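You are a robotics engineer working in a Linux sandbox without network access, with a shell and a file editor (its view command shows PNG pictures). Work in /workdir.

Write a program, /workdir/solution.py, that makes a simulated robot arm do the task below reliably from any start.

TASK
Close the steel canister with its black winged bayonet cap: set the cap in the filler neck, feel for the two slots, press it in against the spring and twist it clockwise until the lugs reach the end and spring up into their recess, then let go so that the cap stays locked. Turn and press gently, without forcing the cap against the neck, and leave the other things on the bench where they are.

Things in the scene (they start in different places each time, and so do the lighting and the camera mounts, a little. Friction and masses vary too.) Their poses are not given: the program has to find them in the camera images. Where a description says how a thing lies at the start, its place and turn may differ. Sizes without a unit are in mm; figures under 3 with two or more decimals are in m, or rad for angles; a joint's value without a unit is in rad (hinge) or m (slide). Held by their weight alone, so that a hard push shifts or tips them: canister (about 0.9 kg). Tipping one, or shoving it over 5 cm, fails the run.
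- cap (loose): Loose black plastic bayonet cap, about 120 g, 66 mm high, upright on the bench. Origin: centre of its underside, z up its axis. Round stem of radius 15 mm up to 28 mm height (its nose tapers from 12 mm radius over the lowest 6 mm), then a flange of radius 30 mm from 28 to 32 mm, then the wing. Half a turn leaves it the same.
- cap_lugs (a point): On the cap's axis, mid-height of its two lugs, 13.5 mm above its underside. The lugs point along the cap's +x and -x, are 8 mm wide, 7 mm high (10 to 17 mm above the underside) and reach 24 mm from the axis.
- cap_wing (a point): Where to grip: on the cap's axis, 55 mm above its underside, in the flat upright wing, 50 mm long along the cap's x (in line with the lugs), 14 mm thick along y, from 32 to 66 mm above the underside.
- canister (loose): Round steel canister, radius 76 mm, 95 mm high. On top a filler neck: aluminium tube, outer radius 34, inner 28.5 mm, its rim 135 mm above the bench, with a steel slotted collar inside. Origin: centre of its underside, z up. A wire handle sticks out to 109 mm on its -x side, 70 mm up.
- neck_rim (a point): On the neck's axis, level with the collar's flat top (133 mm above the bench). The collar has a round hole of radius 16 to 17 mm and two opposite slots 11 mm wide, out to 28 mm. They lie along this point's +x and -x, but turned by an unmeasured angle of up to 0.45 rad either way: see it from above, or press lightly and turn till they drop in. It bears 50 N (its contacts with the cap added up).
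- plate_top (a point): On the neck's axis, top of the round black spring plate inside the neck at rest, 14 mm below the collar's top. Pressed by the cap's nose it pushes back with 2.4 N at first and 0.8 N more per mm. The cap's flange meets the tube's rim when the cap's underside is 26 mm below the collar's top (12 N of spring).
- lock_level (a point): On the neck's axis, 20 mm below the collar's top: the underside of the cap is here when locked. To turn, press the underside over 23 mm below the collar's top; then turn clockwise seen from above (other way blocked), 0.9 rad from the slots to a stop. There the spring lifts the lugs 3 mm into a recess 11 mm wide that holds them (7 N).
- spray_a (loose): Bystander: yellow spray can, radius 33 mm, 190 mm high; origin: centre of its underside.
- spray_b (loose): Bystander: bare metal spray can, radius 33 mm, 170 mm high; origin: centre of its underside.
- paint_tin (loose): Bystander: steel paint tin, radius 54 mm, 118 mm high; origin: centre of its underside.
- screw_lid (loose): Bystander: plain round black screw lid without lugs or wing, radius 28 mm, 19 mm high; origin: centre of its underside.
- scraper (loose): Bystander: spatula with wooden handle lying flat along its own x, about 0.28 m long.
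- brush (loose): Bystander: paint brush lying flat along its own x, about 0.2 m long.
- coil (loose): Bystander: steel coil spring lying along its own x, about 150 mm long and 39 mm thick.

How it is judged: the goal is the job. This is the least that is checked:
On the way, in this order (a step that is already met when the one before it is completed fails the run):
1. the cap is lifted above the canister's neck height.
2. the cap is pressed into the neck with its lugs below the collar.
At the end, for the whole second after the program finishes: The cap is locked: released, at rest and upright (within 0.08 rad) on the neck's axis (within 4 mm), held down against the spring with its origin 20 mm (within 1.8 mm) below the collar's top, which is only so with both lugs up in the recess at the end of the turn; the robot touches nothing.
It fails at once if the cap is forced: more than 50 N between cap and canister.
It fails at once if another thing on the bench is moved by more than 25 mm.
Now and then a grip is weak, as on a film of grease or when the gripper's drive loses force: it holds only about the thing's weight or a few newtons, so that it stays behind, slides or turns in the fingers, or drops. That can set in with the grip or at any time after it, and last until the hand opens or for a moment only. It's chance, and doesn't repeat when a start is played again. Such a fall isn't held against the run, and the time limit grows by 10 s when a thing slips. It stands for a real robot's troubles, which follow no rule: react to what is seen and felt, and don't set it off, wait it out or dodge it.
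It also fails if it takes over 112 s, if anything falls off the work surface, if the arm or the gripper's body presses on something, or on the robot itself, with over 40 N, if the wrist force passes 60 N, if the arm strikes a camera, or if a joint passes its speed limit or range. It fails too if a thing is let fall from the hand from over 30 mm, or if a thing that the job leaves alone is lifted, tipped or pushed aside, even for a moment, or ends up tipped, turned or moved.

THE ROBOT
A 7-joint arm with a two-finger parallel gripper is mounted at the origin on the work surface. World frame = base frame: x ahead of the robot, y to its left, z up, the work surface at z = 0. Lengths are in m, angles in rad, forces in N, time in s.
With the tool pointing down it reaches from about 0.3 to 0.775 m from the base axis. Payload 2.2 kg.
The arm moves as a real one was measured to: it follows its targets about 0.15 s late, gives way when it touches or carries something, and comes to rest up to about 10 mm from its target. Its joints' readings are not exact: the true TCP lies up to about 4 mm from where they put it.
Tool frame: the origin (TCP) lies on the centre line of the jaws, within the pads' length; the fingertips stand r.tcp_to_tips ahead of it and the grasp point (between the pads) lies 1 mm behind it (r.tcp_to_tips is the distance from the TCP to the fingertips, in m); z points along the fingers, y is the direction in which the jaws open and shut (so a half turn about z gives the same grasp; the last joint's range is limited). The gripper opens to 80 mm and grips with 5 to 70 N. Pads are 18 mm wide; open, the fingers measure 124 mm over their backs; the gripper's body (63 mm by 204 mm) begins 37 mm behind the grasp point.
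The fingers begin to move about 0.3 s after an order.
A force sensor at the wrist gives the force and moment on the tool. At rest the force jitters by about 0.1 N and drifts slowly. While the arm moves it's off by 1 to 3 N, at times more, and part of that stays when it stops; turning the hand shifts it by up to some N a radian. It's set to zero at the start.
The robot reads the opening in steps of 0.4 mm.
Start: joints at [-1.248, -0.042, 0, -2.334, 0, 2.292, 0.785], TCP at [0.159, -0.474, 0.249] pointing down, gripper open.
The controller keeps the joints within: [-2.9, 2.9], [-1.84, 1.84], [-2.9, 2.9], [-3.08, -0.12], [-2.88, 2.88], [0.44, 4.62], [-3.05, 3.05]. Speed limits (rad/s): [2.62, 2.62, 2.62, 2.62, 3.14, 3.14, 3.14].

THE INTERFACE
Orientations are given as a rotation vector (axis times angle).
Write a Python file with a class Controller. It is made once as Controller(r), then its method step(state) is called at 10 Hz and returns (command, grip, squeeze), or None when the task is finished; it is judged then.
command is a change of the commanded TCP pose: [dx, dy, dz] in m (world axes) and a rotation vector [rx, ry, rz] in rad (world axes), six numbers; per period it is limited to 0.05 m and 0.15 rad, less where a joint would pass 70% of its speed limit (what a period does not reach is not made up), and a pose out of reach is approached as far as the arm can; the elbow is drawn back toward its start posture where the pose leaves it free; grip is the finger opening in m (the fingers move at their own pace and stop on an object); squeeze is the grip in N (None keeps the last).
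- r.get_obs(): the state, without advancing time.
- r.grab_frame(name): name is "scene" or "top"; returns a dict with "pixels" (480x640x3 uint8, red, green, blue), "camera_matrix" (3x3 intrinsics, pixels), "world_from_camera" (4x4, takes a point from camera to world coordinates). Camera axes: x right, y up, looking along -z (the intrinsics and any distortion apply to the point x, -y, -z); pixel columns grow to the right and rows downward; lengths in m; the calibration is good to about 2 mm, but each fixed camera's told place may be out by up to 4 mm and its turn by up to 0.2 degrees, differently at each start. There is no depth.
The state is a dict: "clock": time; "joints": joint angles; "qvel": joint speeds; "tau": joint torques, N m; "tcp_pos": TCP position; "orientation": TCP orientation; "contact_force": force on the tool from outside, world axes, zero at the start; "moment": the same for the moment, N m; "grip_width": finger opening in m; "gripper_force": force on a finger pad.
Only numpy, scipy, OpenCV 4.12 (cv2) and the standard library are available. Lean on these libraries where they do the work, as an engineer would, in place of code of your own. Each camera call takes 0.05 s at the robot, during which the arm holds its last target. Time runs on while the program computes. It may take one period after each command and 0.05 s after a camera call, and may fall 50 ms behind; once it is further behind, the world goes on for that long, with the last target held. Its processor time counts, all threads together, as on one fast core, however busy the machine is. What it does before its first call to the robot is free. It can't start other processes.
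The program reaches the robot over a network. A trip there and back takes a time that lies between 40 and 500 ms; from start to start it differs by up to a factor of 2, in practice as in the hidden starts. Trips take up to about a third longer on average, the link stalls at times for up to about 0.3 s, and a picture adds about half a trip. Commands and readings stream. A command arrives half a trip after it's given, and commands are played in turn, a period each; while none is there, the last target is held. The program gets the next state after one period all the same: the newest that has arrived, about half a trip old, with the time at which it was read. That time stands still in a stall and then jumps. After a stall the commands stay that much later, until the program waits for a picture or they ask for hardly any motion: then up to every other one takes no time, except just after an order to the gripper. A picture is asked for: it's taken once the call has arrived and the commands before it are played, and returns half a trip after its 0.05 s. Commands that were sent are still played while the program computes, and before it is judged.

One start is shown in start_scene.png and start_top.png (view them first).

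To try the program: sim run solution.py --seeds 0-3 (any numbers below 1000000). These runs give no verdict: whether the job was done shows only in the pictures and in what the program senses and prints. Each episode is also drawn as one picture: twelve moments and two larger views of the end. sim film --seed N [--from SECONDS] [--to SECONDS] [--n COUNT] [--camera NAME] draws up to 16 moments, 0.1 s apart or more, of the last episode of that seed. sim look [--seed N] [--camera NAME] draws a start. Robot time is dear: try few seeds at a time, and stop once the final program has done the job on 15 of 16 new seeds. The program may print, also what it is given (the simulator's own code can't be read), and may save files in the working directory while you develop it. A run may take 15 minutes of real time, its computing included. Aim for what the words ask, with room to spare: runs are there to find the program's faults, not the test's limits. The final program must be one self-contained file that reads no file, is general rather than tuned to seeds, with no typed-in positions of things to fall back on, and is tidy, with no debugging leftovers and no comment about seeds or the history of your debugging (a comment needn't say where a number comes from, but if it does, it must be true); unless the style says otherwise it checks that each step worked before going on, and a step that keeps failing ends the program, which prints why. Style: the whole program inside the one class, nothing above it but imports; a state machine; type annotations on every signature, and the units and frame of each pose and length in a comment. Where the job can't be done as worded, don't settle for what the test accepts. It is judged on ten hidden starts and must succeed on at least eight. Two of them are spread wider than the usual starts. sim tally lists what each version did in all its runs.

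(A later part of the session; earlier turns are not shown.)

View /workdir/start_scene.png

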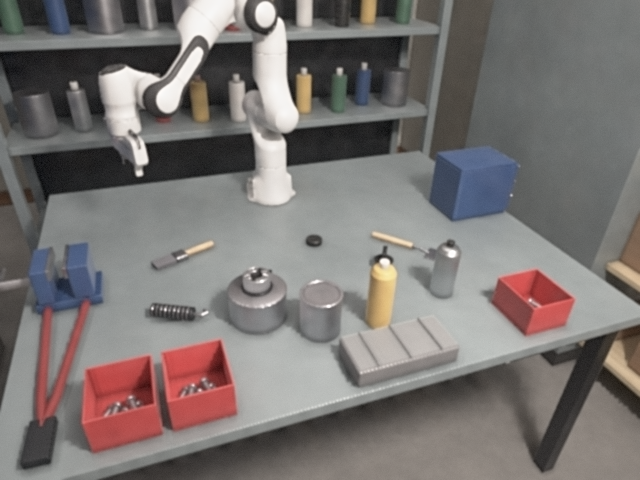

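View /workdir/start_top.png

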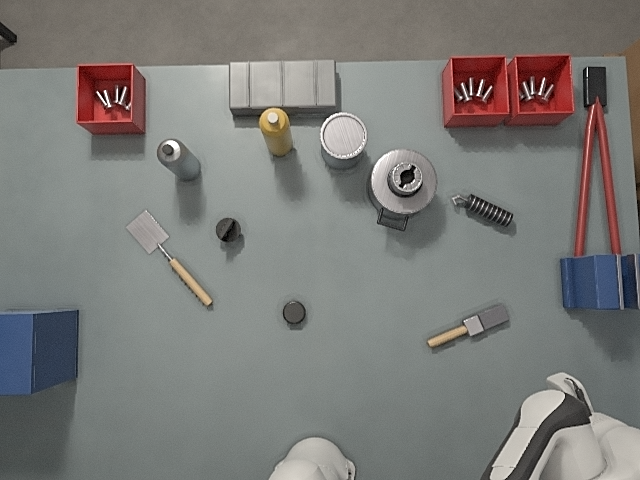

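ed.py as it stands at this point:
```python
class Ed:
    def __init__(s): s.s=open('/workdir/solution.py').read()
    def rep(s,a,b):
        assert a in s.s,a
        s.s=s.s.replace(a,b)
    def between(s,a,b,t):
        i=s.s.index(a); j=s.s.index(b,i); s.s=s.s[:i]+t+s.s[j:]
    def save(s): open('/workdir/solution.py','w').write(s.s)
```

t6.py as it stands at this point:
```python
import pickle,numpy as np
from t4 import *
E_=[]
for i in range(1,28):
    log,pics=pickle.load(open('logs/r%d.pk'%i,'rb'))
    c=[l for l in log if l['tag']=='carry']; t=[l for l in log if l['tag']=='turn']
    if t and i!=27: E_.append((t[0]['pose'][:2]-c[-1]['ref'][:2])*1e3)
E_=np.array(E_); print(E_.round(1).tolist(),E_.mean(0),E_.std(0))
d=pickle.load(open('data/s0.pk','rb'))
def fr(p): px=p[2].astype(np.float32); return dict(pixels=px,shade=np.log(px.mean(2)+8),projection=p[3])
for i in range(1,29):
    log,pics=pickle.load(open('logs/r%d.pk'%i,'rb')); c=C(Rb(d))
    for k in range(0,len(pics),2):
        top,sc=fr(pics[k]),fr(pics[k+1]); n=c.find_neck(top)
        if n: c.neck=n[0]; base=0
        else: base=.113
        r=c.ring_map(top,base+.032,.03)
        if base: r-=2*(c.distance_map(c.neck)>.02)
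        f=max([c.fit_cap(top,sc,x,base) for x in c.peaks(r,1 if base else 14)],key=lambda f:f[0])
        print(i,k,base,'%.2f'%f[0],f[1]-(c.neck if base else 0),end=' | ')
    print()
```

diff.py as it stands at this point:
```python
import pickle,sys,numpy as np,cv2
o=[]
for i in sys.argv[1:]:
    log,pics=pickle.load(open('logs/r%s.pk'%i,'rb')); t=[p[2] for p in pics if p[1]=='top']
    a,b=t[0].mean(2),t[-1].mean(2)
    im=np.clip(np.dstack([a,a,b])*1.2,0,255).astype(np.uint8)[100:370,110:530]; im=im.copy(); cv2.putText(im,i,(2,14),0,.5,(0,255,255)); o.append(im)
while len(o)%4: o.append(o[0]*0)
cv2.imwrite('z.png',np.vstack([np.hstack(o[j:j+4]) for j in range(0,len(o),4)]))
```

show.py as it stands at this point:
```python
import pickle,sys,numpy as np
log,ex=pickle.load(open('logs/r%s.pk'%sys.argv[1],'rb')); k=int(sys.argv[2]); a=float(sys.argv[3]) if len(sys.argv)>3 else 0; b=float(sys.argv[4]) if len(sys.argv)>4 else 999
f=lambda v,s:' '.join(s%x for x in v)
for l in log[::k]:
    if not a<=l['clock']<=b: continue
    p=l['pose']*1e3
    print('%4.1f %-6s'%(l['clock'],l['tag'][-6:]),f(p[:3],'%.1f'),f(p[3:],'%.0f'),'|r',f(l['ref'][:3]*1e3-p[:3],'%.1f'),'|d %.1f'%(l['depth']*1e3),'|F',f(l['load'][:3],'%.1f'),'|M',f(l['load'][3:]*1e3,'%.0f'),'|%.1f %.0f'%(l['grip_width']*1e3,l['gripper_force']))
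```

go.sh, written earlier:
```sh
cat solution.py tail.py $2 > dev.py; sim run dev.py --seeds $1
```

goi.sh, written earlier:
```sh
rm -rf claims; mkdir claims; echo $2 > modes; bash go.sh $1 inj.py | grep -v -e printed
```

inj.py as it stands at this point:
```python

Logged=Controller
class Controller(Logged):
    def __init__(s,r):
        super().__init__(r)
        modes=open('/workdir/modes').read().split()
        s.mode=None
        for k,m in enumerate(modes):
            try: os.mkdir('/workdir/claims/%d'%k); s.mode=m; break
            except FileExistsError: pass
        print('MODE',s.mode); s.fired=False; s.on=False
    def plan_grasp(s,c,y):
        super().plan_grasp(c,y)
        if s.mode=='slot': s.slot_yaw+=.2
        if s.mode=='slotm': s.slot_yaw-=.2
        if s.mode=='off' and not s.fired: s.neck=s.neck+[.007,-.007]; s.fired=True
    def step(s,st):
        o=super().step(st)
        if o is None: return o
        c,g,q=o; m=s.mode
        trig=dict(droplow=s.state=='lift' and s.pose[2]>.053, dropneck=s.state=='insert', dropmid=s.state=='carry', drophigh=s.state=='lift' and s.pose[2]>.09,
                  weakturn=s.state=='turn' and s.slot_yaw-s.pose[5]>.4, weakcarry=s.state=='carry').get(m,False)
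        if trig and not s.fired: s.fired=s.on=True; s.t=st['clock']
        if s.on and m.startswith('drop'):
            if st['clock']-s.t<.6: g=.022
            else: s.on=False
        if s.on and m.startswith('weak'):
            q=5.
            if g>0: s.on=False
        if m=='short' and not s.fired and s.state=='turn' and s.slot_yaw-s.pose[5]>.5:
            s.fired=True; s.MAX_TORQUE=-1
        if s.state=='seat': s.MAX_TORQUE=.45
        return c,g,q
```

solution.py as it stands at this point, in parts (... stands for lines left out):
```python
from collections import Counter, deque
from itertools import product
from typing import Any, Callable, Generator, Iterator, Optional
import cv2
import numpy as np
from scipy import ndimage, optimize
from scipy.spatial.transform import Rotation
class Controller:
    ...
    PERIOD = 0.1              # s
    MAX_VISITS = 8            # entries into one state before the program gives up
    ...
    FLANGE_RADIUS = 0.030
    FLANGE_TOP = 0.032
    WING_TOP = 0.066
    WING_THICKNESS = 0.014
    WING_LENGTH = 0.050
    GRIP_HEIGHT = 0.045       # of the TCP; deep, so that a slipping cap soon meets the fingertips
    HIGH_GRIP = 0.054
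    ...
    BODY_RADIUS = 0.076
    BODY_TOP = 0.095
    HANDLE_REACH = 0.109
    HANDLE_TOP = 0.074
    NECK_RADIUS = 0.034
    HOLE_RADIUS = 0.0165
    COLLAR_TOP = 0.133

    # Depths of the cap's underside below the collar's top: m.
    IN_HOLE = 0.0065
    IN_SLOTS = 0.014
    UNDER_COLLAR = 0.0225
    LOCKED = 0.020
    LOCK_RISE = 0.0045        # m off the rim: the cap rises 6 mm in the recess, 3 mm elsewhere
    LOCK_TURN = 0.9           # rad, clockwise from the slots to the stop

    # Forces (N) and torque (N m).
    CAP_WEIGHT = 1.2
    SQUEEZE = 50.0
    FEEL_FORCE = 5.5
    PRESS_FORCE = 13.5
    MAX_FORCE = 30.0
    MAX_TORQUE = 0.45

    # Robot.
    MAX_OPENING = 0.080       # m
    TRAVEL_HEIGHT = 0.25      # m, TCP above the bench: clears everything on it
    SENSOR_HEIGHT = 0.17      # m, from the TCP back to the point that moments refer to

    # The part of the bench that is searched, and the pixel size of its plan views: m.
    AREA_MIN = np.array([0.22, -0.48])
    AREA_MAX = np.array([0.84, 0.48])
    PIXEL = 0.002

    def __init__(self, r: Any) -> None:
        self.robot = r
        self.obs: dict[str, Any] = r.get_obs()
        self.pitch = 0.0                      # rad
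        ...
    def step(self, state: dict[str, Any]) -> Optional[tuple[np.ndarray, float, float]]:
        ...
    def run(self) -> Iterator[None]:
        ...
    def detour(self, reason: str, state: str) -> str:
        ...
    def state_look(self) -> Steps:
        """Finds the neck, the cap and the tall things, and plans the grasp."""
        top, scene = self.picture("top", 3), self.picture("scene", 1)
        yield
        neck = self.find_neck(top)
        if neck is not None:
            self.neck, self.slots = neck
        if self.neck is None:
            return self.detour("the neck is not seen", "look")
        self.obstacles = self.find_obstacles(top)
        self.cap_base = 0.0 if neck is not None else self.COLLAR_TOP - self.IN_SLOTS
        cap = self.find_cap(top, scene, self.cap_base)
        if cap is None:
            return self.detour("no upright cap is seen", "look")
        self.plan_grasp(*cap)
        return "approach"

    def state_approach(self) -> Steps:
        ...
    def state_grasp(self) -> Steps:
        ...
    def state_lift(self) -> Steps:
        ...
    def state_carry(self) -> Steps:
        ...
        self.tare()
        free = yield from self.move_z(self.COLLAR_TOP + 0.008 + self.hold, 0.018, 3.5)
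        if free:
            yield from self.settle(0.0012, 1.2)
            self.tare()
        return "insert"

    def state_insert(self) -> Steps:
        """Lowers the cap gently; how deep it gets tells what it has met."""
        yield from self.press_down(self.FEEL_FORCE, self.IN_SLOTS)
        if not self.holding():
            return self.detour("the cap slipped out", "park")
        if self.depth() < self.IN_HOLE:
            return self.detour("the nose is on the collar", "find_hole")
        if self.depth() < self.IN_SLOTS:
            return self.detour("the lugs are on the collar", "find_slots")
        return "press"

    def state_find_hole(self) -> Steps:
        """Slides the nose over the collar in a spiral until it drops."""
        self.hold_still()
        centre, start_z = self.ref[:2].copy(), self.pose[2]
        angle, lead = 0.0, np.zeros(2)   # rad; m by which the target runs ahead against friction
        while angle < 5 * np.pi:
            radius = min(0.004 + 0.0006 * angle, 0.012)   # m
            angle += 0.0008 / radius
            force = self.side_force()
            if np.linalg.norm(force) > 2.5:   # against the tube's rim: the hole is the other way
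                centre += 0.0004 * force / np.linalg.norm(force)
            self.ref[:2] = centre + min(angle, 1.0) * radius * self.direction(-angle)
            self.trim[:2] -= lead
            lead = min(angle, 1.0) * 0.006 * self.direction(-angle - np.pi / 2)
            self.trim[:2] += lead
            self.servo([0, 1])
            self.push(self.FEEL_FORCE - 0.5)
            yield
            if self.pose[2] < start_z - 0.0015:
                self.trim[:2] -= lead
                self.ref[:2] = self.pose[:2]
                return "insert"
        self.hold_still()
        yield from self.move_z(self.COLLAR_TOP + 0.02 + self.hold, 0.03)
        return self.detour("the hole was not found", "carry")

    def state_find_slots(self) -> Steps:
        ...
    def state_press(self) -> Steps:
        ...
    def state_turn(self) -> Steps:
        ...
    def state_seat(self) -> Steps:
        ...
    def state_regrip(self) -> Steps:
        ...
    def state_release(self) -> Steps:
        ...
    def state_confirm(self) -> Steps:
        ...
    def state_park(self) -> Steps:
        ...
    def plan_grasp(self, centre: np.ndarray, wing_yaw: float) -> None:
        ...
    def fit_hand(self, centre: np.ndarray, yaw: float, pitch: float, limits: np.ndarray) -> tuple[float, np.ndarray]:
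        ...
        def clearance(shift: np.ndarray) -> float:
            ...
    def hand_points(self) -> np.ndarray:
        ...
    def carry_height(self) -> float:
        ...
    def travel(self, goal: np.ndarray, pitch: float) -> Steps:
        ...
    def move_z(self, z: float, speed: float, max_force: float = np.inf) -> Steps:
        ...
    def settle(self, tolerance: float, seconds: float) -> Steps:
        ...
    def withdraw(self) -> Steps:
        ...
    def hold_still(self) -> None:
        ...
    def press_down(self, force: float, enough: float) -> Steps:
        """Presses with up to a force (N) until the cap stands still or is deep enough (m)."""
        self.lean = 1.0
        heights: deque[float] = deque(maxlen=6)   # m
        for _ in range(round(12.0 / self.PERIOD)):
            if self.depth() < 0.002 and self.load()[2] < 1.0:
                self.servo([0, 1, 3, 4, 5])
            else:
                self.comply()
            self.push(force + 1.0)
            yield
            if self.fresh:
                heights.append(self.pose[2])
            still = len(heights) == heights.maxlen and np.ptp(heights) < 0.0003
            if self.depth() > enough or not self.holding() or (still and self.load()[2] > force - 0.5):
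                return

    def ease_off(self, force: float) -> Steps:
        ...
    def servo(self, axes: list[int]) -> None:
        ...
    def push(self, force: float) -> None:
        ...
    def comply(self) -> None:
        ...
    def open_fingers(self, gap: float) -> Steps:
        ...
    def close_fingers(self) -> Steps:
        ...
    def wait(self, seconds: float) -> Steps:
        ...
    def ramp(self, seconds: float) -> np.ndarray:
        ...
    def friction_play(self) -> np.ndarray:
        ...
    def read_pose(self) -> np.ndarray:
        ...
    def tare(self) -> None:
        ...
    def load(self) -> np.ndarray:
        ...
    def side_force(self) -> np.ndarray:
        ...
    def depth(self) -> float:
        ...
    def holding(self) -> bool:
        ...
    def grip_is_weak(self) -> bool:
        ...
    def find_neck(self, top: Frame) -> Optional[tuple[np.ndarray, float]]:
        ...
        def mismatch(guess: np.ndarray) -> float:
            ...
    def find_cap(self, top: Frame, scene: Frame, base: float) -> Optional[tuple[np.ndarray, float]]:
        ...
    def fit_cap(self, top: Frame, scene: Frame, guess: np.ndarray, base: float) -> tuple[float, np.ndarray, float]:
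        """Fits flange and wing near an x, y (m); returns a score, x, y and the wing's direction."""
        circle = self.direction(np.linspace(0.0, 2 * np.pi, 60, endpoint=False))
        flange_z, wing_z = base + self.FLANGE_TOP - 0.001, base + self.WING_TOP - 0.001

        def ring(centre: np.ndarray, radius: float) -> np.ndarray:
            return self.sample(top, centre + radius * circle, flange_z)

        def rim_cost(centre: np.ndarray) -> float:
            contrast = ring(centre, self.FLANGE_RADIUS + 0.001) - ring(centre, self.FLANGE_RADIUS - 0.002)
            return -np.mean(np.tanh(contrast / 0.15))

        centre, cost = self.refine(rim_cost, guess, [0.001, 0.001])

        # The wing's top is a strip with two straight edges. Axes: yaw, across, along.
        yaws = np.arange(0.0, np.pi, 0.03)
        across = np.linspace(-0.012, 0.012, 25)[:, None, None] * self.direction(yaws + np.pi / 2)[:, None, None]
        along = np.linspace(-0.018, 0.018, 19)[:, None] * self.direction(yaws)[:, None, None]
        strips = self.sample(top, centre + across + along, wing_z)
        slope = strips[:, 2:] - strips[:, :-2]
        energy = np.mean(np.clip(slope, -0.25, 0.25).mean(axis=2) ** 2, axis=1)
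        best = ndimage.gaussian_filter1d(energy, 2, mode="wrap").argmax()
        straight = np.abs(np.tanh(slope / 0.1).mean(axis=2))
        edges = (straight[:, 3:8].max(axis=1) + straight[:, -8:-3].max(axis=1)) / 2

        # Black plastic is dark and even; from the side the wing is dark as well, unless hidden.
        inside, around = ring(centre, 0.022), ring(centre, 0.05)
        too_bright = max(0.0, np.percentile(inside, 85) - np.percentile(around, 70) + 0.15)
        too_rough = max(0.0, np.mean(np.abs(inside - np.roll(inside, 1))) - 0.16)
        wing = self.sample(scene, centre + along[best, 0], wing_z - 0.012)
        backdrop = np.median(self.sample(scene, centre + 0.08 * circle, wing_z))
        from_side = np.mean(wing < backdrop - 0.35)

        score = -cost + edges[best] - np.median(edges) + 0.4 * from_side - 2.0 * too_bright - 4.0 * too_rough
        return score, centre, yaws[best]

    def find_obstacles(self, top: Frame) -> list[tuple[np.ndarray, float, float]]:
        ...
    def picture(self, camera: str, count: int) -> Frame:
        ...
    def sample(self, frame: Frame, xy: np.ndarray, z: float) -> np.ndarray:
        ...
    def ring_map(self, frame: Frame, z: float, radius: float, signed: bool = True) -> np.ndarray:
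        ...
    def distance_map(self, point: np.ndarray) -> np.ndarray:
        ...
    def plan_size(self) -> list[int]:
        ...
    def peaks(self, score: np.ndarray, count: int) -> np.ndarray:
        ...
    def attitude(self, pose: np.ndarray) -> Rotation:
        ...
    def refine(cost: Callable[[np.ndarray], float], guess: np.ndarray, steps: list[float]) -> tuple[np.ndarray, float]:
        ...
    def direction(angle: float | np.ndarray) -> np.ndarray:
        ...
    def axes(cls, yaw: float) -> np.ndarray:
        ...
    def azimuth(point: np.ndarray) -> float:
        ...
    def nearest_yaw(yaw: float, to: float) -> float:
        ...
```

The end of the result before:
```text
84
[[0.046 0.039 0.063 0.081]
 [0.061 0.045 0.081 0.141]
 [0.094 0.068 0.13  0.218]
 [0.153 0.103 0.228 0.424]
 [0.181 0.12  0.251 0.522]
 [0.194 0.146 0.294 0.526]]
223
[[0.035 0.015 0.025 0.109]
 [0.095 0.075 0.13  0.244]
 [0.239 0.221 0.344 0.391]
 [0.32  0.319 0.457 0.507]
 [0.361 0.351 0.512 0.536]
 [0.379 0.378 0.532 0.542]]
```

```bash
cd /workdir; python3 - <<'E'
from ed import Ed
e=Ed()
e.rep('''        too_rough = max(0.0, np.mean(np.abs(inside - np.roll(inside, 1))) - 0.16)
''','''        middle = self.sample(top, centre + np.mgrid[-10:11, -10:11].T * self.PIXEL, flange_z)
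        too_rough = max(0.0, np.median(np.hypot(*np.gradient(middle))) - 0.13)
''')
e.save()
E
python3 t4.py; python3 t6.py | grep -e '^2 ' -e '^23' -e '^25'; sed -i "s/if st\['clock'\]-s.t<.6: g=.022/if st['clock']-s.t<(1.2 if m=='dropneck' else .6): g=.03/" inj.py; bash go.sh 27,229,14,24 | grep -v printed
```

```text
207 1.27 1.03 [ 0.16  -0.727] 0.0 0.0
211 1.70 0.87 [-0.225 -0.2  ] 1.5707963267948966 0.0
219 1.58 0.77 [-0.296 -0.161] 1.5707963267948966 0.0
223 1.33 1.11 [0.003 0.021] 0.0 0.0
225 1.27 1.09 [-0.015 -0.012] 0.0 0.0
229 1.50 0.78 [ 0.24  -0.141] 0.0 -0.35
254 1.34 0.88 [-0.017 -0.016] 1.5707963267948966 0.0
256 1.60 0.90 [-0.089 -0.128] 1.5707963267948966 0.0
258 1.46 0.78 [-0.228 -0.242] 1.5707963267948966 0.0
2 0 0 1.68 [0.583 0.267] | 2 2 0.113 1.22 [ 0.009 -0.001] | 
23 0 0 2.00 [0.615 0.224] | 23 2 0 1.14 [0.509 0.256] | 23 4 0 1.13 [0.51  0.256] | 23 6 0 1.13 [0.504 0.262] | 23 8 0 1.03 [0.52  0.259] | 23 10 0 1.04 [0.518 0.259] | 23 12 0 1.20 [0.518 0.259] | 23 14 0 0.89 [0.378 0.054] | 
25 0 0 1.43 [0.625 0.202] | 25 2 0.113 1.85 [ 0.001 -0.003] | 
seed 27: ran (51.66 s, 0.57 s of it while the program computed)
  peaks (forces smoothed over 0.04 s; joint_speed as a share of its limit): {'wrist_N': 17.71, 'joint_speed': 0.19}
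    log 30
      14.1 end grasp d 133.3 turned -1.47 off  F [ 0.   0.  -0.3] Mz -0.00 w 13.6 gf 50
      26.2 end insert d 14.6 turned -0.00 off [-3.1 -0.2] F [-2.1  0.2  1.6] Mz 0.07 w 13.6 gf 50
      37.1 end press d 27.3 turned -0.00 off [-3.2 -0.3] F [-2.5  1.6 13.8] Mz 0.00 w 13.6 gf 50
      42.2 end turn d 27.1 turned 0.98 off [-3.6  2.8] F [-1.1 -2.5 14.5] Mz 0.16 w 13.6 gf 50
      45.4 end seat d 21.4 turned 1.01 off [-3.3  2.9] F [ 1.7 -2.5 -0.4] Mz 0.02 w 13.6 gf 50
    Done: the cap is locked.
seed 229: ran (57.17 s, 0.38 s of it while the program computed)
  peaks (forces smoothed over 0.04 s; joint_speed as a share of its limit): {'wrist_N': 15.85, 'joint_speed': 0.36}
    log 31
      13.5 end grasp d 133.2 turned 0.19 off  F [ 0.1 -0.1  0.3] Mz -0.00 w 13.6 gf 50
      27.6 end insert d 14.1 turned 0.00 off [-6.4 -2.4] F [-0.1 -1.4  1.2] Mz -0.08 w 13.6 gf 50
      40.4 end press d 27.0 turned 0.00 off [-5.9 -2.4] F [-2.2 -0.4 13.9] Mz 0.00 w 13.6 gf 50
      45.4 end turn d 26.9 turned 0.96 off [-0.1  2.4] F [-2.4  0.4 14.8] Mz 0.18 w 13.6 gf 50
      49.2 end seat d 20.9 turned 0.97 off [0.6 2. ] F [-1.   0.4 -0.9] Mz -0.03 w 13.6 gf 50
    Done: the cap is locked.
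seed 14: ran (44.17 s, 0.28 s of it while the program computed)
  peaks (forces smoothed over 0.04 s; joint_speed as a share of its limit): {'wrist_N': 18.86, 'joint_speed': 0.55}
    log 29
      11.7 end grasp d 133.2 turned 1.10 off  F [-0.  0. -0.] Mz -0.00 w 13.6 gf 50
    23.2 s, insert: the nose is on the collar; going to 'find_hole'.
      23.2 end insert d 1.3 turned -0.00 off [-3.9 -3.2] F [-1.3  0.4  5.1] Mz 0.02 w 13.6 gf 50
      25.6 end insert d 14.2 turned 0.01 off [ -5.8 -10.8] F [-1.2  0.  -0.2] Mz 0.02 w 13.6 gf 50
      29.4 end press d 27.5 turned 0.01 off [ -6.6 -10.6] F [-2.7  0.4 16.1] Mz 0.03 w 13.6 gf 50
      34.2 end turn d 27.3 turned 0.96 off [-8.7 -1.4] F [-0.   1.7 14.2] Mz 0.19 w 13.6 gf 50
      37.2 end seat d 21.6 turned 0.97 off [-8.8 -1.4] F [ 1.9 -0.9  0.4] Mz 0.01 w 13.6 gf 50
    Done: the cap is locked.
seed 24: ran (41.41 s, 0.19 s of it while the program computed)
  peaks (forces smoothed over 0.04 s; joint_speed as a share of its limit): {'wrist_N': 17.02, 'joint_speed': 0.63}
    log 32
      11.2 end grasp d 133.0 turned 1.53 off  F [-0.1  0.1  0.3] Mz -0.00 w 13.6 gf 50
    20.6 s, insert: the nose is on the collar; going to 'find_hole'.
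      20.6 end insert d 1.1 turned -0.00 off [-0.2  0.4] F [-1.4  0.2  5.3] Mz 0.02 w 13.6 gf 50
      23.1 end insert d 14.6 turned 0.01 off [-2.8 -8.7] F [ 0.2 -0.1  0.7] Mz 0.00 w 13.6 gf 50
      26.5 end press d 26.8 turned 0.01 off [-3.1 -8.6] F [-2.6  1.7 15.6] Mz 0.00 w 13.6 gf 50
      31.7 end turn d 26.6 turned 0.98 off [-0.1 -5.2] F [ 1.5  0.9 12.2] Mz 0.21 w 13.6 gf 50
      34.8 end seat d 21.1 turned 0.97 off [-0.5 -5.1] F [ 2.5 -0.9 -0.2] Mz -0.02 w 13.6 gf 50
    Done: the cap is locked.
seed 14 drawn, picture: /workdir/pics/film_57_14.png
seed 24 drawn, picture: /workdir/pics/film_57_24.png
seed 27 drawn, picture: /workdir/pics/film_57_27.png
seed 229 drawn, picture: /workdir/pics/film_57_229.png
4 run
```

```bash
cd /workdir; python3 diff.py 29 30 31 32; python3 show.py 30 3 24 38; python3 show.py 31 4 26 41
```

View /workdir/z.png

View /workdir/pics/film_57_27.png

```text
24.0 insert 496.5 -296.4 181.4 1 -0 190 |r 1.0 -0.8 -4.8 |d 0.0 |F 0.1 0.2 -0.0 |M -14 -19 0 |13.6 50
24.3 insert 496.4 -296.6 179.2 2 3 192 |r 1.1 -0.6 -5.0 |d 2.2 |F -0.4 0.3 0.7 |M 19 67 20 |13.6 50
24.6 insert 496.0 -296.7 178.1 3 4 193 |r 1.1 -0.3 -5.9 |d 3.4 |F -1.7 0.5 2.0 |M 119 245 57 |13.6 50
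24.9 insert 495.6 -296.9 176.9 6 5 192 |r 0.7 -0.0 -6.2 |d 4.5 |F -3.0 0.6 3.5 |M 191 407 98 |13.6 50
25.2 insert 495.2 -297.1 174.9 7 6 190 |r 0.3 0.4 -5.5 |d 6.5 |F -2.8 0.7 3.3 |M 111 374 75 |13.6 50
25.5 insert 494.8 -297.2 171.1 8 9 189 |r 0.1 0.4 -3.8 |d 10.3 |F -1.6 0.0 1.1 |M -44 354 26 |13.6 50
25.8 insert 494.7 -297.3 169.8 9 9 188 |r -0.5 0.5 -4.9 |d 11.6 |F -1.9 0.2 0.4 |M -3 368 37 |13.6 50
26.1 insert 494.7 -297.3 167.6 10 9 188 |r -0.9 0.5 -5.1 |d 13.9 |F -1.7 -0.1 0.5 |M 15 288 35 |13.6 50
26.4 regrip 494.7 -297.4 166.8 10 9 189 |r -0.9 0.5 -4.3 |d 14.7 |F -2.5 0.6 2.3 |M 186 351 95 |13.6 50
26.7 regrip 494.6 -297.4 165.9 9 8 190 |r -0.8 0.5 -3.4 |d 15.5 |F -2.6 0.9 3.3 |M 222 275 96 |13.6 50
27.0 regrip 494.6 -297.4 165.9 10 7 189 |r -0.8 0.5 -3.4 |d 15.5 |F -2.5 0.9 2.9 |M 206 287 98 |13.6 50
27.3 regrip 495.1 -297.5 165.8 8 5 189 |r -1.3 0.7 -3.3 |d 15.7 |F -1.1 0.6 2.3 |M 140 78 60 |20.0 0
27.6 regrip 495.5 -297.5 164.6 6 4 188 |r -0.0 0.0 0.2 |d 16.9 |F 0.0 -0.1 1.2 |M 4 -116 -3 |43.5 0
27.9 regrip 495.6 -297.6 164.7 13 -32 188 |r -0.2 0.1 2.8 |d 16.8 |F -0.0 0.1 1.3 |M -2 -112 -6 |43.8 0
28.2 regrip 495.5 -297.7 164.7 21 -110 202 |r -0.3 0.3 7.4 |d 16.8 |F -0.4 -0.1 1.2 |M -1 -116 0 |43.8 0
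28.4 regrip 495.8 -298.4 165.4 27 -191 206 |r -1.0 1.0 11.5 |d 16.1 |F -0.2 -0.1 1.6 |M 18 -147 -4 |43.8 0
28.8 regrip 497.0 -297.3 170.7 28 -171 207 |r -2.4 -0.0 9.7 |d 10.8 |F -0.2 -0.1 0.8 |M 51 -289 -11 |43.8 0
29.1 regrip 495.6 -295.8 177.5 20 -105 204 |r -0.9 -1.5 3.7 |d 3.9 |F 0.2 -0.1 1.4 |M 70 -429 -16 |43.8 0
29.4 regrip 493.5 -294.9 182.9 8 -39 201 |r 1.2 -2.5 -1.7 |d -1.5 |F 0.1 0.4 0.9 |M 97 -538 -16 |43.8 0
29.7 regrip 493.0 -295.6 182.5 6 -26 199 |r 1.6 -1.7 -2.2 |d -1.0 |F -0.2 -0.4 1.1 |M 94 -569 -17 |43.8 0
30.0 regrip 493.4 -296.0 182.0 6 -25 198 |r 1.3 -1.4 -5.8 |d -0.6 |F -0.1 -0.0 1.1 |M 107 -560 -13 |43.8 0
30.3 regrip 495.6 -297.5 176.8 3 -17 195 |r -0.9 0.2 -5.6 |d 4.6 |F 0.3 0.2 1.4 |M 101 -580 -21 |43.8 0
30.6 regrip 495.8 -297.8 172.1 1 -8 192 |r -1.2 0.4 -5.0 |d 9.3 |F -0.3 -0.3 1.2 |M 108 -590 -19 |43.8 0
30.9 regrip 495.2 -297.6 167.8 2 -1 190 |r -0.6 0.3 -1.5 |d 13.7 |F -0.2 0.1 1.3 |M 102 -603 -18 |43.8 0
31.2 regrip 494.7 -297.5 165.3 2 4 189 |r -0.1 0.1 1.0 |d 16.2 |F -0.5 0.1 0.8 |M 107 -609 -18 |43.8 0
31.5 regrip 494.7 -297.5 165.3 2 4 189 |r -0.1 0.1 1.0 |d 16.2 |F -0.0 0.0 1.0 |M 106 -611 -20 |43.8 0
31.8 regrip 494.7 -297.5 165.3 2 4 189 |r -0.1 0.1 1.0 |d 15.2 |F -0.1 -0.1 1.2 |M 2 -1 0 |43.8 0
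32.1 regrip 494.7 -297.5 165.3 2 4 189 |r -0.1 0.1 1.0 |d 15.2 |F 0.1 0.0 1.2 |M -0 -2 -5 |43.8 0
32.4 regrip 494.7 -297.5 165.3 2 4 189 |r -0.1 0.1 1.0 |d 15.2 |F -0.1 -0.2 1.4 |M -1 -2 -2 |18.5 0
32.7 regrip 494.7 -297.5 165.3 1 5 189 |r -0.1 0.1 1.0 |d 15.2 |F -0.8 0.4 1.5 |M 73 139 2 |13.6 50
32.9 press  494.7 -297.5 165.3 1 5 189 |r -0.1 0.2 0.2 |d 15.2 |F -0.7 0.4 1.7 |M 72 139 3 |13.6 50
33.3 press  494.7 -297.5 165.3 1 5 189 |r -0.3 0.2 -1.4 |d 15.2 |F -0.6 0.4 1.6 |M 77 142 0 |13.6 50
33.6 press  494.6 -297.5 165.2 1 5 189 |r -0.4 0.3 -3.7 |d 15.3 |F -0.6 0.3 2.3 |M 72 132 1 |13.6 50
33.9 press  494.5 -297.4 164.2 2 6 189 |r -0.1 0.1 -5.2 |d 16.3 |F 0.6 -0.2 3.0 |M -151 -246 4 |13.6 50
34.2 press  494.5 -297.4 162.9 3 7 189 |r 0.3 -0.1 -6.3 |d 17.6 |F 0.6 -0.4 4.0 |M -142 -237 5 |13.6 50
34.5 press  494.6 -297.4 161.7 3 7 189 |r 0.5 -0.2 -7.4 |d 18.8 |F 0.5 -0.1 4.9 |M -85 -150 4 |13.6 50
34.8 press  494.6 -297.4 160.3 3 8 189 |r 0.6 -0.3 -8.5 |d 20.2 |F 0.1 0.1 6.1 |M -27 -42 6 |13.6 50
35.1 press  494.6 -297.5 159.0 3 8 189 |r 0.5 -0.2 -9.6 |d 21.5 |F -0.3 0.3 7.2 |M 32 39 2 |13.6 50
35.4 press  494.6 -297.5 157.7 3 8 189 |r 0.4 -0.1 -10.7 |d 22.8 |F -0.6 0.4 8.3 |M 78 131 6 |13.6 50
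35.7 press  494.6 -297.5 156.4 3 9 189 |r 0.2 -0.0 -11.7 |d 24.1 |F -0.9 0.8 9.2 |M 121 205 2 |13.6 50
36.0 press  494.6 -297.5 155.2 4 9 189 |r -0.2 0.2 -12.4 |d 25.3 |F -1.5 1.0 10.4 |M 169 273 4 |13.6 50
36.3 press  494.6 -297.5 154.1 4 9 189 |r -0.6 0.5 -12.8 |d 26.4 |F -1.5 1.3 11.1 |M 208 337 5 |13.6 50
36.6 press  494.6 -297.5 153.3 4 10 189 |r -1.1 0.8 -13.2 |d 27.2 |F -2.1 1.3 11.9 |M 225 375 6 |13.6 50
36.9 press  494.6 -297.4 153.2 4 10 189 |r -1.7 1.1 -13.8 |d 27.3 |F -2.3 1.6 13.2 |M 283 495 5 |13.6 50
37.2 turn   494.6 -297.4 153.2 4 10 189 |r -2.3 1.5 -13.7 |d 27.3 |F -2.3 1.5 14.1 |M 276 486 6 |13.6 50
37.5 turn   494.7 -297.3 153.1 3 10 177 |r -3.0 1.8 -13.1 |d 27.4 |F -2.6 2.0 15.1 |M 361 497 41 |13.6 50
37.8 turn   494.8 -296.9 153.0 0 12 101 |r -3.6 1.8 -12.4 |d 27.5 |F -2.8 2.5 15.9 |M 433 538 66 |13.6 50
26.2 insert 680.7 7.5 178.8 1 -4 -133 |r -0.1 -0.3 -6.6 |d 1.1 |F -0.6 -0.6 3.7 |M -76 -93 -30 |13.6 50
26.6 insert 680.4 4.6 172.5 -2 -2 -134 |r 0.2 1.8 -2.9 |d 7.4 |F 0.9 -2.3 1.0 |M -525 -145 -179 |13.6 50
27.0 insert 680.4 4.5 170.9 -2 -2 -134 |r 0.4 0.9 -4.5 |d 9.0 |F 0.7 -2.4 0.5 |M -513 -147 -171 |13.6 50
27.4 insert 680.3 4.2 167.5 -3 -1 -134 |r 0.7 0.3 -4.3 |d 12.4 |F 0.7 -1.9 0.4 |M -367 -85 -99 |13.6 50
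27.8 regrip 680.2 4.0 165.8 -3 -1 -134 |r 0.8 0.4 -3.4 |d 14.1 |F -0.6 -1.0 2.3 |M -217 81 -62 |13.6 50
28.2 regrip 680.3 4.0 164.2 -3 -1 -134 |r 0.7 0.4 -1.8 |d 15.6 |F -1.4 -0.6 3.0 |M -108 124 -29 |13.6 50
28.6 regrip 680.3 4.0 164.2 -3 -1 -134 |r 0.7 0.4 -1.8 |d 15.6 |F -0.3 -0.3 2.3 |M -66 15 -17 |14.4 0
29.0 regrip 681.0 4.1 163.3 -3 -9 -133 |r -0.0 -0.0 0.8 |d 16.6 |F 0.4 -0.1 2.2 |M -11 -165 2 |43.8 1
29.4 regrip 681.1 4.1 163.4 -15 -95 -134 |r -0.4 -0.0 5.8 |d 16.5 |F 0.2 0.2 2.2 |M -10 -147 -1 |43.8 1
29.8 regrip 680.2 2.5 166.8 -33 -168 -143 |r 0.2 1.5 8.9 |d 13.1 |F 0.3 -0.1 0.8 |M 3 -143 5 |43.8 0
30.2 regrip 676.2 0.8 177.6 -42 -137 -149 |r 4.1 3.2 2.2 |d 2.3 |F -0.2 0.1 0.7 |M -9 -324 1 |43.8 0
30.6 regrip 676.1 0.6 180.8 -32 -57 -147 |r 4.2 3.4 -0.8 |d -0.9 |F 0.3 0.0 1.1 |M -24 -492 9 |43.8 0
31.0 regrip 677.3 0.8 180.9 -27 -20 -146 |r 2.9 3.2 -1.9 |d -1.0 |F 0.1 -0.2 0.5 |M -33 -569 4 |43.8 0
31.4 regrip 678.3 1.3 179.7 -25 -19 -144 |r 1.9 2.6 -6.3 |d 0.2 |F 0.5 0.1 0.5 |M -37 -564 -1 |43.8 0
31.8 regrip 681.4 2.5 173.8 -14 -15 -140 |r -1.1 1.5 -6.8 |d 6.0 |F 0.3 -0.3 0.4 |M -48 -577 -2 |43.8 0
32.2 regrip 682.1 3.6 167.0 -4 -8 -135 |r -1.9 0.4 -2.0 |d 12.9 |F 0.2 0.0 0.2 |M -65 -580 1 |43.8 0
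32.6 regrip 682.0 4.1 163.2 2 -4 -132 |r -1.7 -0.1 1.8 |d 16.7 |F -0.1 0.2 0.5 |M -76 -587 8 |43.8 0
33.0 regrip 682.0 4.3 163.2 3 -4 -132 |r -1.8 -0.3 1.8 |d 16.7 |F 0.3 0.2 0.6 |M -73 -591 -0 |43.8 0
33.4 regrip 682.0 4.3 163.2 3 -4 -132 |r -1.8 -0.3 1.8 |d 16.7 |F 0.1 0.1 0.5 |M -77 -590 2 |43.8 0
33.8 regrip 682.0 4.3 163.2 3 -4 -132 |r -1.8 -0.3 1.8 |d 16.7 |F 0.3 0.1 0.6 |M -78 -586 2 |43.8 0
34.2 regrip 681.9 4.3 163.4 3 -3 -132 |r -1.7 -0.3 1.7 |d 16.5 |F 0.4 0.3 0.5 |M -80 -593 -1 |43.8 0
34.6 regrip 681.7 4.3 163.6 3 -1 -132 |r -1.4 -0.3 1.5 |d 14.8 |F 0.0 0.0 1.0 |M 2 0 -2 |43.8 0
35.0 regrip 681.4 4.3 163.5 3 0 -132 |r -1.2 -0.3 1.5 |d 14.9 |F 0.0 -0.0 1.0 |M 0 -5 -1 |43.8 0
35.4 regrip 681.4 4.2 163.5 3 0 -132 |r -1.2 -0.3 1.6 |d 14.9 |F -0.1 -0.2 1.3 |M -57 18 3 |15.1 1
35.8 regrip 681.4 4.0 163.5 3 0 -133 |r -1.2 -0.0 1.5 |d 14.9 |F 0.0 0.0 1.4 |M 11 8 7 |13.6 50
36.2 press  681.4 4.0 163.5 3 0 -133 |r -1.2 -0.0 -1.7 |d 14.9 |F -0.1 -0.0 1.4 |M 10 0 8 |13.6 50
36.6 press  681.4 4.0 163.5 3 1 -133 |r -1.2 0.0 -4.8 |d 14.9 |F 0.2 0.0 1.4 |M 12 -27 13 |13.6 50
37.0 press  681.3 4.0 163.2 3 1 -133 |r -1.0 0.0 -7.7 |d 15.2 |F 0.3 -0.0 2.3 |M 7 -103 9 |13.6 50
37.4 press  681.0 4.0 161.7 3 3 -133 |r 0.0 -0.0 -9.5 |d 16.7 |F 1.4 -0.4 3.5 |M -39 -398 2 |13.6 50
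37.8 press  680.6 4.0 160.1 3 5 -133 |r 1.3 -0.1 -11.1 |d 18.2 |F 1.9 -0.3 4.6 |M -19 -547 -4 |13.6 50
38.2 press  680.4 4.0 158.8 3 7 -133 |r 2.6 -0.1 -12.9 |d 19.6 |F 2.1 -0.3 6.0 |M -4 -590 -5 |13.6 50
38.6 press  680.6 4.0 156.8 3 9 -133 |r 3.3 -0.1 -14.2 |d 21.6 |F 1.1 -0.3 7.0 |M -5 -331 0 |13.6 50
39.0 press  680.7 4.0 155.0 3 11 -133 |r 3.5 -0.1 -15.6 |d 23.4 |F -0.0 -0.1 8.3 |M 1 -112 -7 |13.6 50
39.4 press  680.7 4.0 153.4 3 13 -133 |r 3.6 -0.1 -17.0 |d 24.9 |F -0.4 -0.3 9.4 |M 3 -22 2 |13.6 50
39.8 press  680.7 4.0 151.8 3 15 -133 |r 3.6 -0.1 -17.6 |d 26.6 |F -0.7 -0.3 11.1 |M 8 -3 0 |13.6 50
40.2 press  680.8 4.0 151.4 3 15 -133 |r 3.3 -0.1 -18.3 |d 27.0 |F -1.6 -0.3 13.0 |M -1 256 3 |13.6 50
40.6 turn   680.8 4.0 151.3 3 15 -133 |r 2.8 -0.1 -18.1 |d 27.0 |F -2.3 -0.3 14.4 |M -10 368 8 |13.6 50
```

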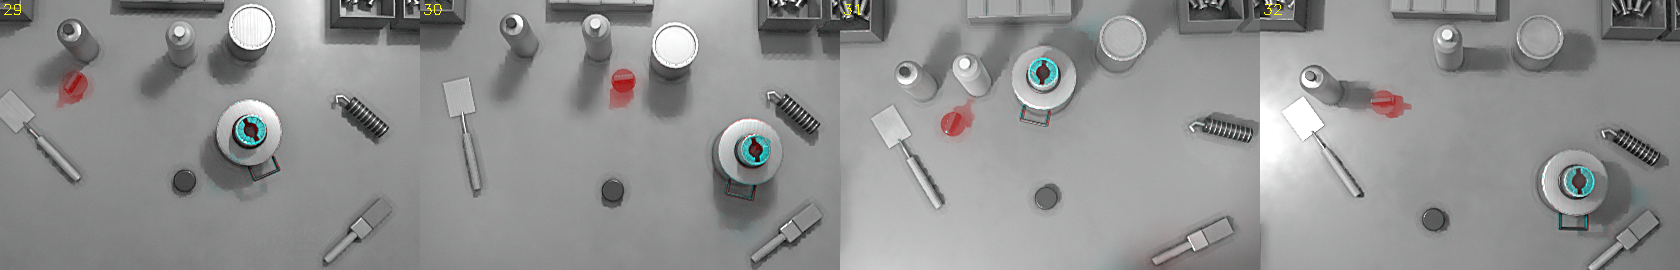

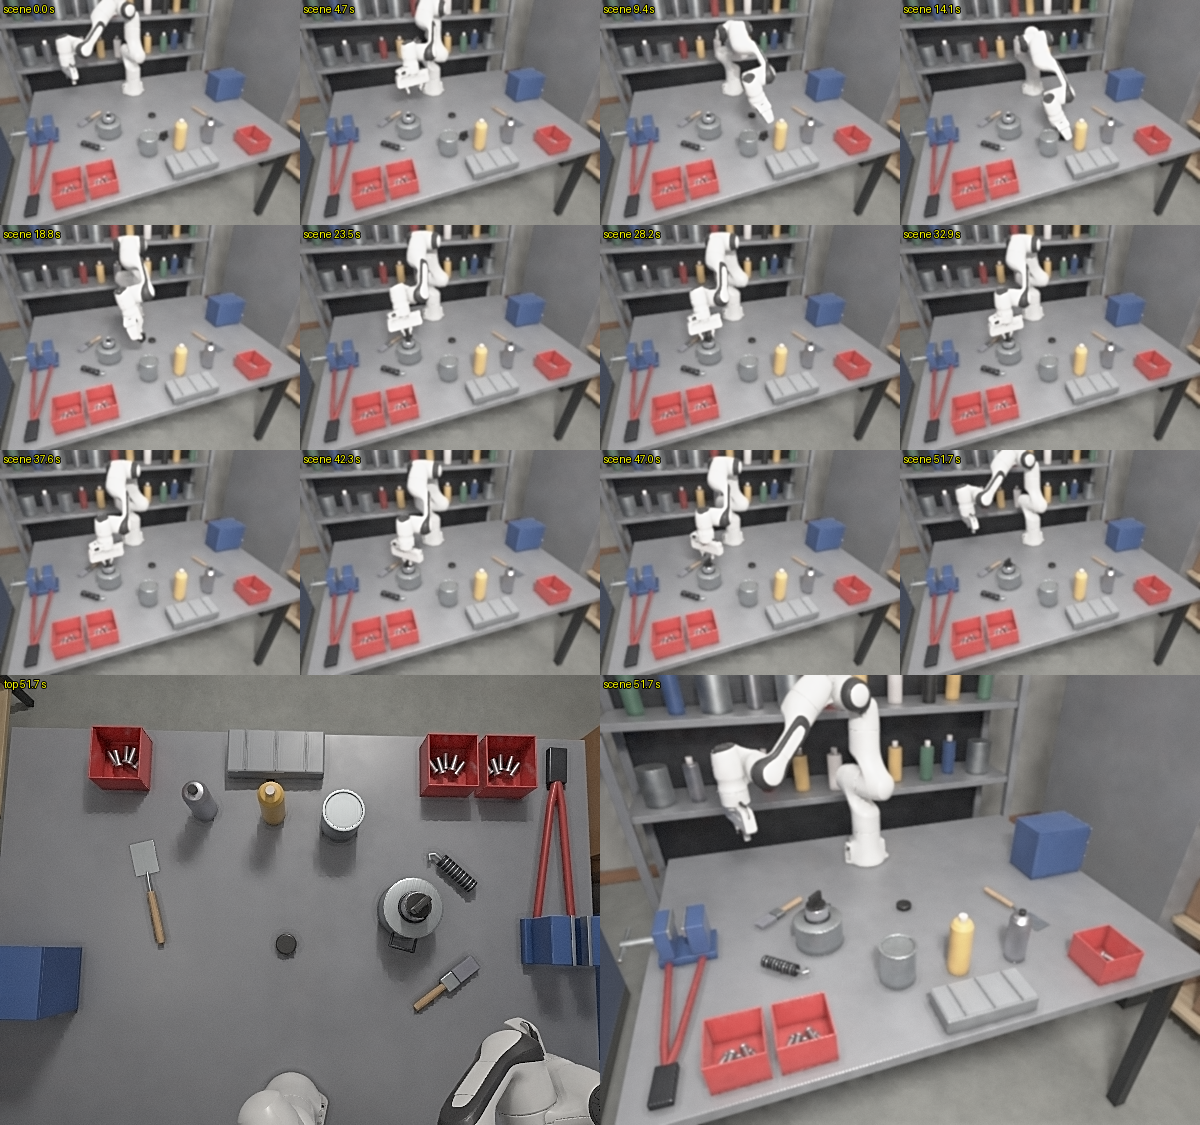

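```bash
cd /workdir; python3 - <<'E'
from ed import Ed
e=Ed()
e.between("    def state_insert","    def state_find_hole",'''    def state_insert(self) -> Steps:
        """Lowers the cap gently; how deep it gets, and whether that gives, tells what it has met."""
        yield from self.press_down(self.FEEL_FORCE, self.IN_SLOTS)
        if not self.holding():
            return self.detour("the cap slipped out", "park")
        if self.depth() > self.IN_SLOTS:
            return "press"

        # A cap that has slid down in the fingers is deeper than it seems: then the spring tells its depth.
        stalled = self.depth()
        yield from self.press_down(self.FEEL_FORCE + 3.0, stalled + 0.0025)
        if self.depth() > stalled + 0.0025:
            yield from self.wait(0.5)
            if self.load()[2] > self.FEEL_FORCE and not self.grip_is_weak():
                self.hold += self.PLATE_TOP + (self.load()[2] - self.SPRING_PRELOAD) / self.SPRING_RATE - self.depth()
            return "insert"
        yield from self.ease_off(self.FEEL_FORCE + 1.5)
        if self.depth() < self.IN_HOLE:
            return self.detour("the nose is on the collar", "find_hole")
        return self.detour("the lugs are on the collar", "find_slots")

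''')
e.rep("    IN_SLOTS = 0.014\n","    IN_SLOTS = 0.0135\n    PLATE_TOP = 0.014\n")
e.rep("self.COLLAR_TOP - self.IN_SLOTS","self.COLLAR_TOP - self.PLATE_TOP")
e.rep("    SQUEEZE = 50.0\n","    SPRING_PRELOAD = 2.4\n    SPRING_RATE = 800.0       # N per m\n    SQUEEZE = 50.0\n")
e.rep("if self.depth() < 0.002 and self.load()[2] < 1.0:","if self.depth() < 0.002 and self.load()[2] < 1.0 and np.linalg.norm(self.side_force()) < 0.8:")
e.rep("np.array([0.84, 0.48])","np.array([0.86, 0.48])")
e.save()
s=open('inj.py').read()
s=s.replace("        if m=='short'","""        if m.startswith('slid') and s.state=='carry' and not s.fired: s.fired=True; s.hold-=int(m[4:])/1e3
        if m=='short'""").replace("        if s.mode=='slot'","        if s.mode=='off2' and not s.fired: s.neck=s.neck+[-.007,-.006]; s.fired=True\n        if s.mode=='slot'")
s=s.replace("        o=super().step(st)","        if s.mode=='weakpress' and st['gripper_force']>3: st=dict(st,gripper_force=50.)\n        o=super().step(st)").replace("weakcarry=s.state=='carry'","weakcarry=s.state=='carry',weakpress=s.state=='insert'")
open('inj.py','w').write(s)
E
python3 t4.py; bash goi.sh 30-37 "slid7 slid16 dropneck short slotm off2 weakpress drophigh" | grep -v drawn
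```

```text
207 1.27 1.03 [ 0.16  -0.727] 0.0 0.0
211 1.70 0.87 [-0.225 -0.2  ] 1.5707963267948966 0.0
219 1.58 0.77 [-0.296 -0.161] 1.5707963267948966 0.0
223 1.33 1.11 [0.003 0.021] 0.0 0.0
225 1.27 1.09 [-0.015 -0.012] 0.0 0.0
229 1.50 0.78 [ 0.24  -0.141] 0.0 -0.35
254 1.34 0.88 [-0.017 -0.016] 1.5707963267948966 0.0
256 1.60 0.90 [-0.089 -0.128] 1.5707963267948966 0.0
258 1.46 0.78 [-0.228 -0.242] 1.5707963267948966 0.0
seed 30: ran (59.24 s, 0.21 s of it while the program computed)
  peaks (forces smoothed over 0.04 s; joint_speed as a share of its limit): {'wrist_N': 16.47, 'joint_speed': 0.26}
    log 35
    MODE dropneck
      11.3 end grasp d 133.1 turned -1.06 off  F [-0.3 -0.1  0.3] Mz -0.00 w 13.6 gf 50
    18.9 s, insert: the cap slipped out; going to 'park'.
      18.9 end insert d -5.7 turned 0.00 off [ 1.5 -0.6] F [ 0.1 -0.1  0.3] Mz -0.00 w 22.3 gf 0
      32.2 end grasp d 14.0 turned 0.00 off  F [ 0.1 -0.   0. ] Mz 0.00 w 13.6 gf 49
      41.2 end insert d 14.1 turned 0.00 off [ 0.2 -0.3] F [-0.1 -0.1  0.9] Mz 0.00 w 13.6 gf 49
      45.0 end press d 26.0 turned 0.00 off [-0.3 -0.3] F [-1.9  0.6 16.3] Mz 0.03 w 13.6 gf 49
      49.8 end turn d 26.1 turned 0.94 off [-0.7  0.6] F [ 0.6  0.6 13.4] Mz 0.20 w 13.6 gf 49
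      52.7 end seat d 20.7 turned 0.95 off [-0.3  1.4] F [ 2.  -1.4 -0.6] Mz -0.03 w 13.6 gf 49
    Done: the cap is locked.
seed 31: ran (53.79 s, 0.2 s of it while the program computed)
  peaks (forces smoothed over 0.04 s; joint_speed as a share of its limit): {'wrist_N': 15.38, 'joint_speed': 0.33}
    log 36
    MODE short
    13.3 s, grasp: the grip is weak; going to 'grasp'.
      14.6 end grasp d 133.4 turned -1.26 off  F [-0.  -0.1  0.3] Mz -0.00 w 13.6 gf 50
      24.9 end insert d 13.5 turned -0.00 off [ 0.2 -1.4] F [-0.8 -0.3  2.2] Mz 0.01 w 13.6 gf 50
      28.5 end press d 25.9 turned 0.00 off [-0.3 -1.2] F [-1.6  0.5 14.9] Mz 0.01 w 13.6 gf 50
      30.9 end turn d 25.8 turned 0.56 off [-0.8 -3.3] F [-0.9  0.1 15.5] Mz 0.07 w 13.6 gf 50
    33.9 s, seat: the cap rose 3.6 mm, so it is not in the recess; going to 'regrip'.
      33.9 end seat d 22.4 turned 0.60 off [-0.6 -3.3] F [ 2.5 -1.7  0.2] Mz 0.01 w 13.6 gf 50
      40.1 end press d 24.8 turned 0.60 off [-0.8 -2.6] F [ 0.7 -0.4 14.1] Mz 0.00 w 13.6 gf 50
      42.8 end turn d 24.9 turned 0.95 off [-1.4 -3.9] F [-1.9  0.4 15.2] Mz 0.22 w 13.6 gf 50
      46.5 end seat d 18.3 turned 0.97 off [-1.5 -4.3] F [ 1.3 -1.1 -0.7] Mz 0.06 w 13.6 gf 50
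    Done: the cap is locked.
seed 32: ran (47.02 s, 0.13 s of it while the program computed)
  peaks (forces smoothed over 0.04 s; joint_speed as a share of its limit): {'wrist_N': 15.55, 'joint_speed': 0.29}
    log 33
    MODE slid7
      10.8 end grasp d 133.1 turned 0.02 off  F [ 0.   0.1 -0. ] Mz 0.00 w 13.6 gf 50
    22.4 s, insert: the nose is on the collar; going to 'find_hole'.
      22.4 end insert d -6.1 turned 0.00 off [0.6 0.6] F [-1.4  0.4  6.1] Mz 0.01 w 13.6 gf 50
      30.7 end insert d 21.6 turned 0.01 off [-2.7 -7.3] F [-0.9  1.   8.6] Mz 0.00 w 13.6 gf 50
      32.2 end press d 24.6 turned 0.01 off [-2.9 -7.2] F [-1.7  1.2 14.4] Mz -0.00 w 13.6 gf 50
      36.7 end turn d 24.7 turned 0.92 off [-0.9 -6.2] F [ 1.7  0.8 13.8] Mz 0.16 w 13.6 gf 50
      40.3 end seat d 18.5 turned 0.91 off [-0.6 -6.2] F [ 0.4 -0.5  0.9] Mz -0.01 w 13.6 gf 50
    Done: the cap is locked.
seed 33: ran (44.09 s, 0.11 s of it while the program computed)
  peaks (forces smoothed over 0.04 s; joint_speed as a share of its limit): {'wrist_N': 15.58, 'joint_speed': 0.62}
    log 34
    MODE slid16
      11.4 end grasp d 133.3 turned 1.21 off  F [0.  0.1 0.1] Mz -0.00 w 49.5 gf 50
      27.0 end insert d 21.8 turned -0.00 off [0.8 0.5] F [-0.4 -0.2  8.6] Mz 0.00 w 49.5 gf 50
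      28.7 end press d 25.2 turned -0.00 off [0.7 0.6] F [-1.1 -0.  14.2] Mz 0.00 w 49.5 gf 50
      33.5 end turn d 25.3 turned 0.94 off [0.7 1. ] F [-0.1  0.  13.4] Mz 0.13 w 49.5 gf 50
      36.7 end seat d 19.1 turned 0.95 off [0.2 2.3] F [ 0.1 -0.2 -0.2] Mz -0.03 w 49.5 gf 50
    Done: the cap is locked.
seed 34: ran (46.59 s, 0.13 s of it while the program computed)
  peaks (forces smoothed over 0.04 s; joint_speed as a share of its limit): {'wrist_N': 17.38, 'joint_speed': 0.61}
    log 37
    MODE slotm
      10.9 end grasp d 133.0 turned 1.31 off  F [ 0.1 -0.1  0.2] Mz 0.00 w 13.6 gf 50
    24.4 s, insert: the lugs are on the collar; going to 'find_slots'.
      24.4 end insert d 10.7 turned -0.00 off [0.8 0.9] F [-0.9  0.3  5.6] Mz 0.00 w 13.6 gf 50
      28.9 end insert d 16.6 turned -0.01 off [0.9 1. ] F [ 0.4 -0.3  2.5] Mz 0.00 w 13.6 gf 50
      32.1 end press d 26.6 turned -0.02 off [1.  0.8] F [-4.   1.1 16.4] Mz 0.01 w 13.6 gf 50
      36.5 end turn d 26.8 turned 0.91 off [2.2 1.4] F [-1.7 -0.3 14.2] Mz 0.16 w 13.6 gf 50
      40.0 end seat d 20.7 turned 0.91 off [3.3 1. ] F [ 0.3  0.8 -0.1] Mz -0.03 w 13.6 gf 50
    Done: the cap is locked.
seed 35: ran (49.28 s, 0.18 s of it while the program computed)
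  peaks (forces smoothed over 0.04 s; joint_speed as a share of its limit): {'wrist_N': 15.37, 'joint_speed': 0.46}
    log 38
    MODE off2
    12.5 s, grasp: the grip is weak; going to 'grasp'.
      13.8 end grasp d 133.6 turned 0.60 off  F [-0.3 -0.1  0.5] Mz -0.00 w 13.6 gf 50
    24.9 s, insert: the nose is on the collar; going to 'find_hole'.
      24.9 end insert d -0.0 turned 0.00 off [ 1.9 -1.4] F [0.2 0.1 4.7] Mz -0.00 w 13.6 gf 50
      30.8 end insert d 13.7 turned 0.01 off [5.9 2.8] F [-0.8 -0.8  1.2] Mz 0.00 w 13.6 gf 50
      34.4 end press d 25.8 turned 0.01 off [5.3 2.9] F [-1.3  0.9 15. ] Mz 0.00 w 13.6 gf 50
      39.0 end turn d 25.5 turned 0.94 off [4.7 4.7] F [ 0.   0.  14.6] Mz 0.18 w 13.6 gf 50
      42.1 end seat d 20.1 turned 0.96 off [5.  5.1] F [ 1.6 -1.8 -0. ] Mz 0.07 w 13.6 gf 50
    Done: the cap is locked.
seed 36: ran (40.93 s, 0.32 s of it while the program computed)
  peaks (forces smoothed over 0.04 s; joint_speed as a share of its limit): {'wrist_N': 14.51, 'joint_speed': 0.29}
    log 39
    MODE weakpress
      11.0 end grasp d 133.3 turned -0.10 off  F [-0.   0.   0.1] Mz -0.00 w 13.6 gf 50
      21.2 end insert d 13.8 turned -0.01 off [-0.3 -0.1] F [-0.4  0.4  1.1] Mz 0.00 w 14.0 gf 50
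      25.7 end press d 29.6 turned -0.01 off [-0.7  0.2] F [-0.8  0.3 13.9] Mz 0.04 w 14.0 gf 50
      30.8 end turn d 29.6 turned 0.98 off [-0.4  1.9] F [-0.6 -0.7 14.2] Mz 0.22 w 14.0 gf 50
      34.0 end seat d 23.3 turned 0.99 off [-0.3  2.1] F [ 2.1 -1.9 -0. ] Mz 0.02 w 14.0 gf 50
    Done: the cap is locked.
seed 37: ran (30.96 s, 1.13 s of it while the program computed)
  peaks (forces smoothed over 0.04 s; joint_speed as a share of its limit): {'wrist_N': 2.31, 'joint_speed': 0.32}
    log 40
    MODE drophigh
      11.3 end grasp d 133.1 turned -1.50 off  F [-0.2  0.   0.4] Mz 0.00 w 13.6 gf 50
    16.7 s, carry: the cap slipped out; going to 'park'.
    22.1 s, look: no upright cap is seen; going to 'look'.
    23.3 s, look: no upright cap is seen; going to 'look'.
    24.5 s, look: no upright cap is seen; going to 'look'.
    25.7 s, look: no upright cap is seen; going to 'look'.
    26.9 s, look: no upright cap is seen; going to 'look'.
    28.1 s, look: no upright cap is seen; going to 'look'.
    29.4 s, look: no upright cap is seen; going to 'look'.
    Stopped in 'look': this step keeps failing.
8 run
```

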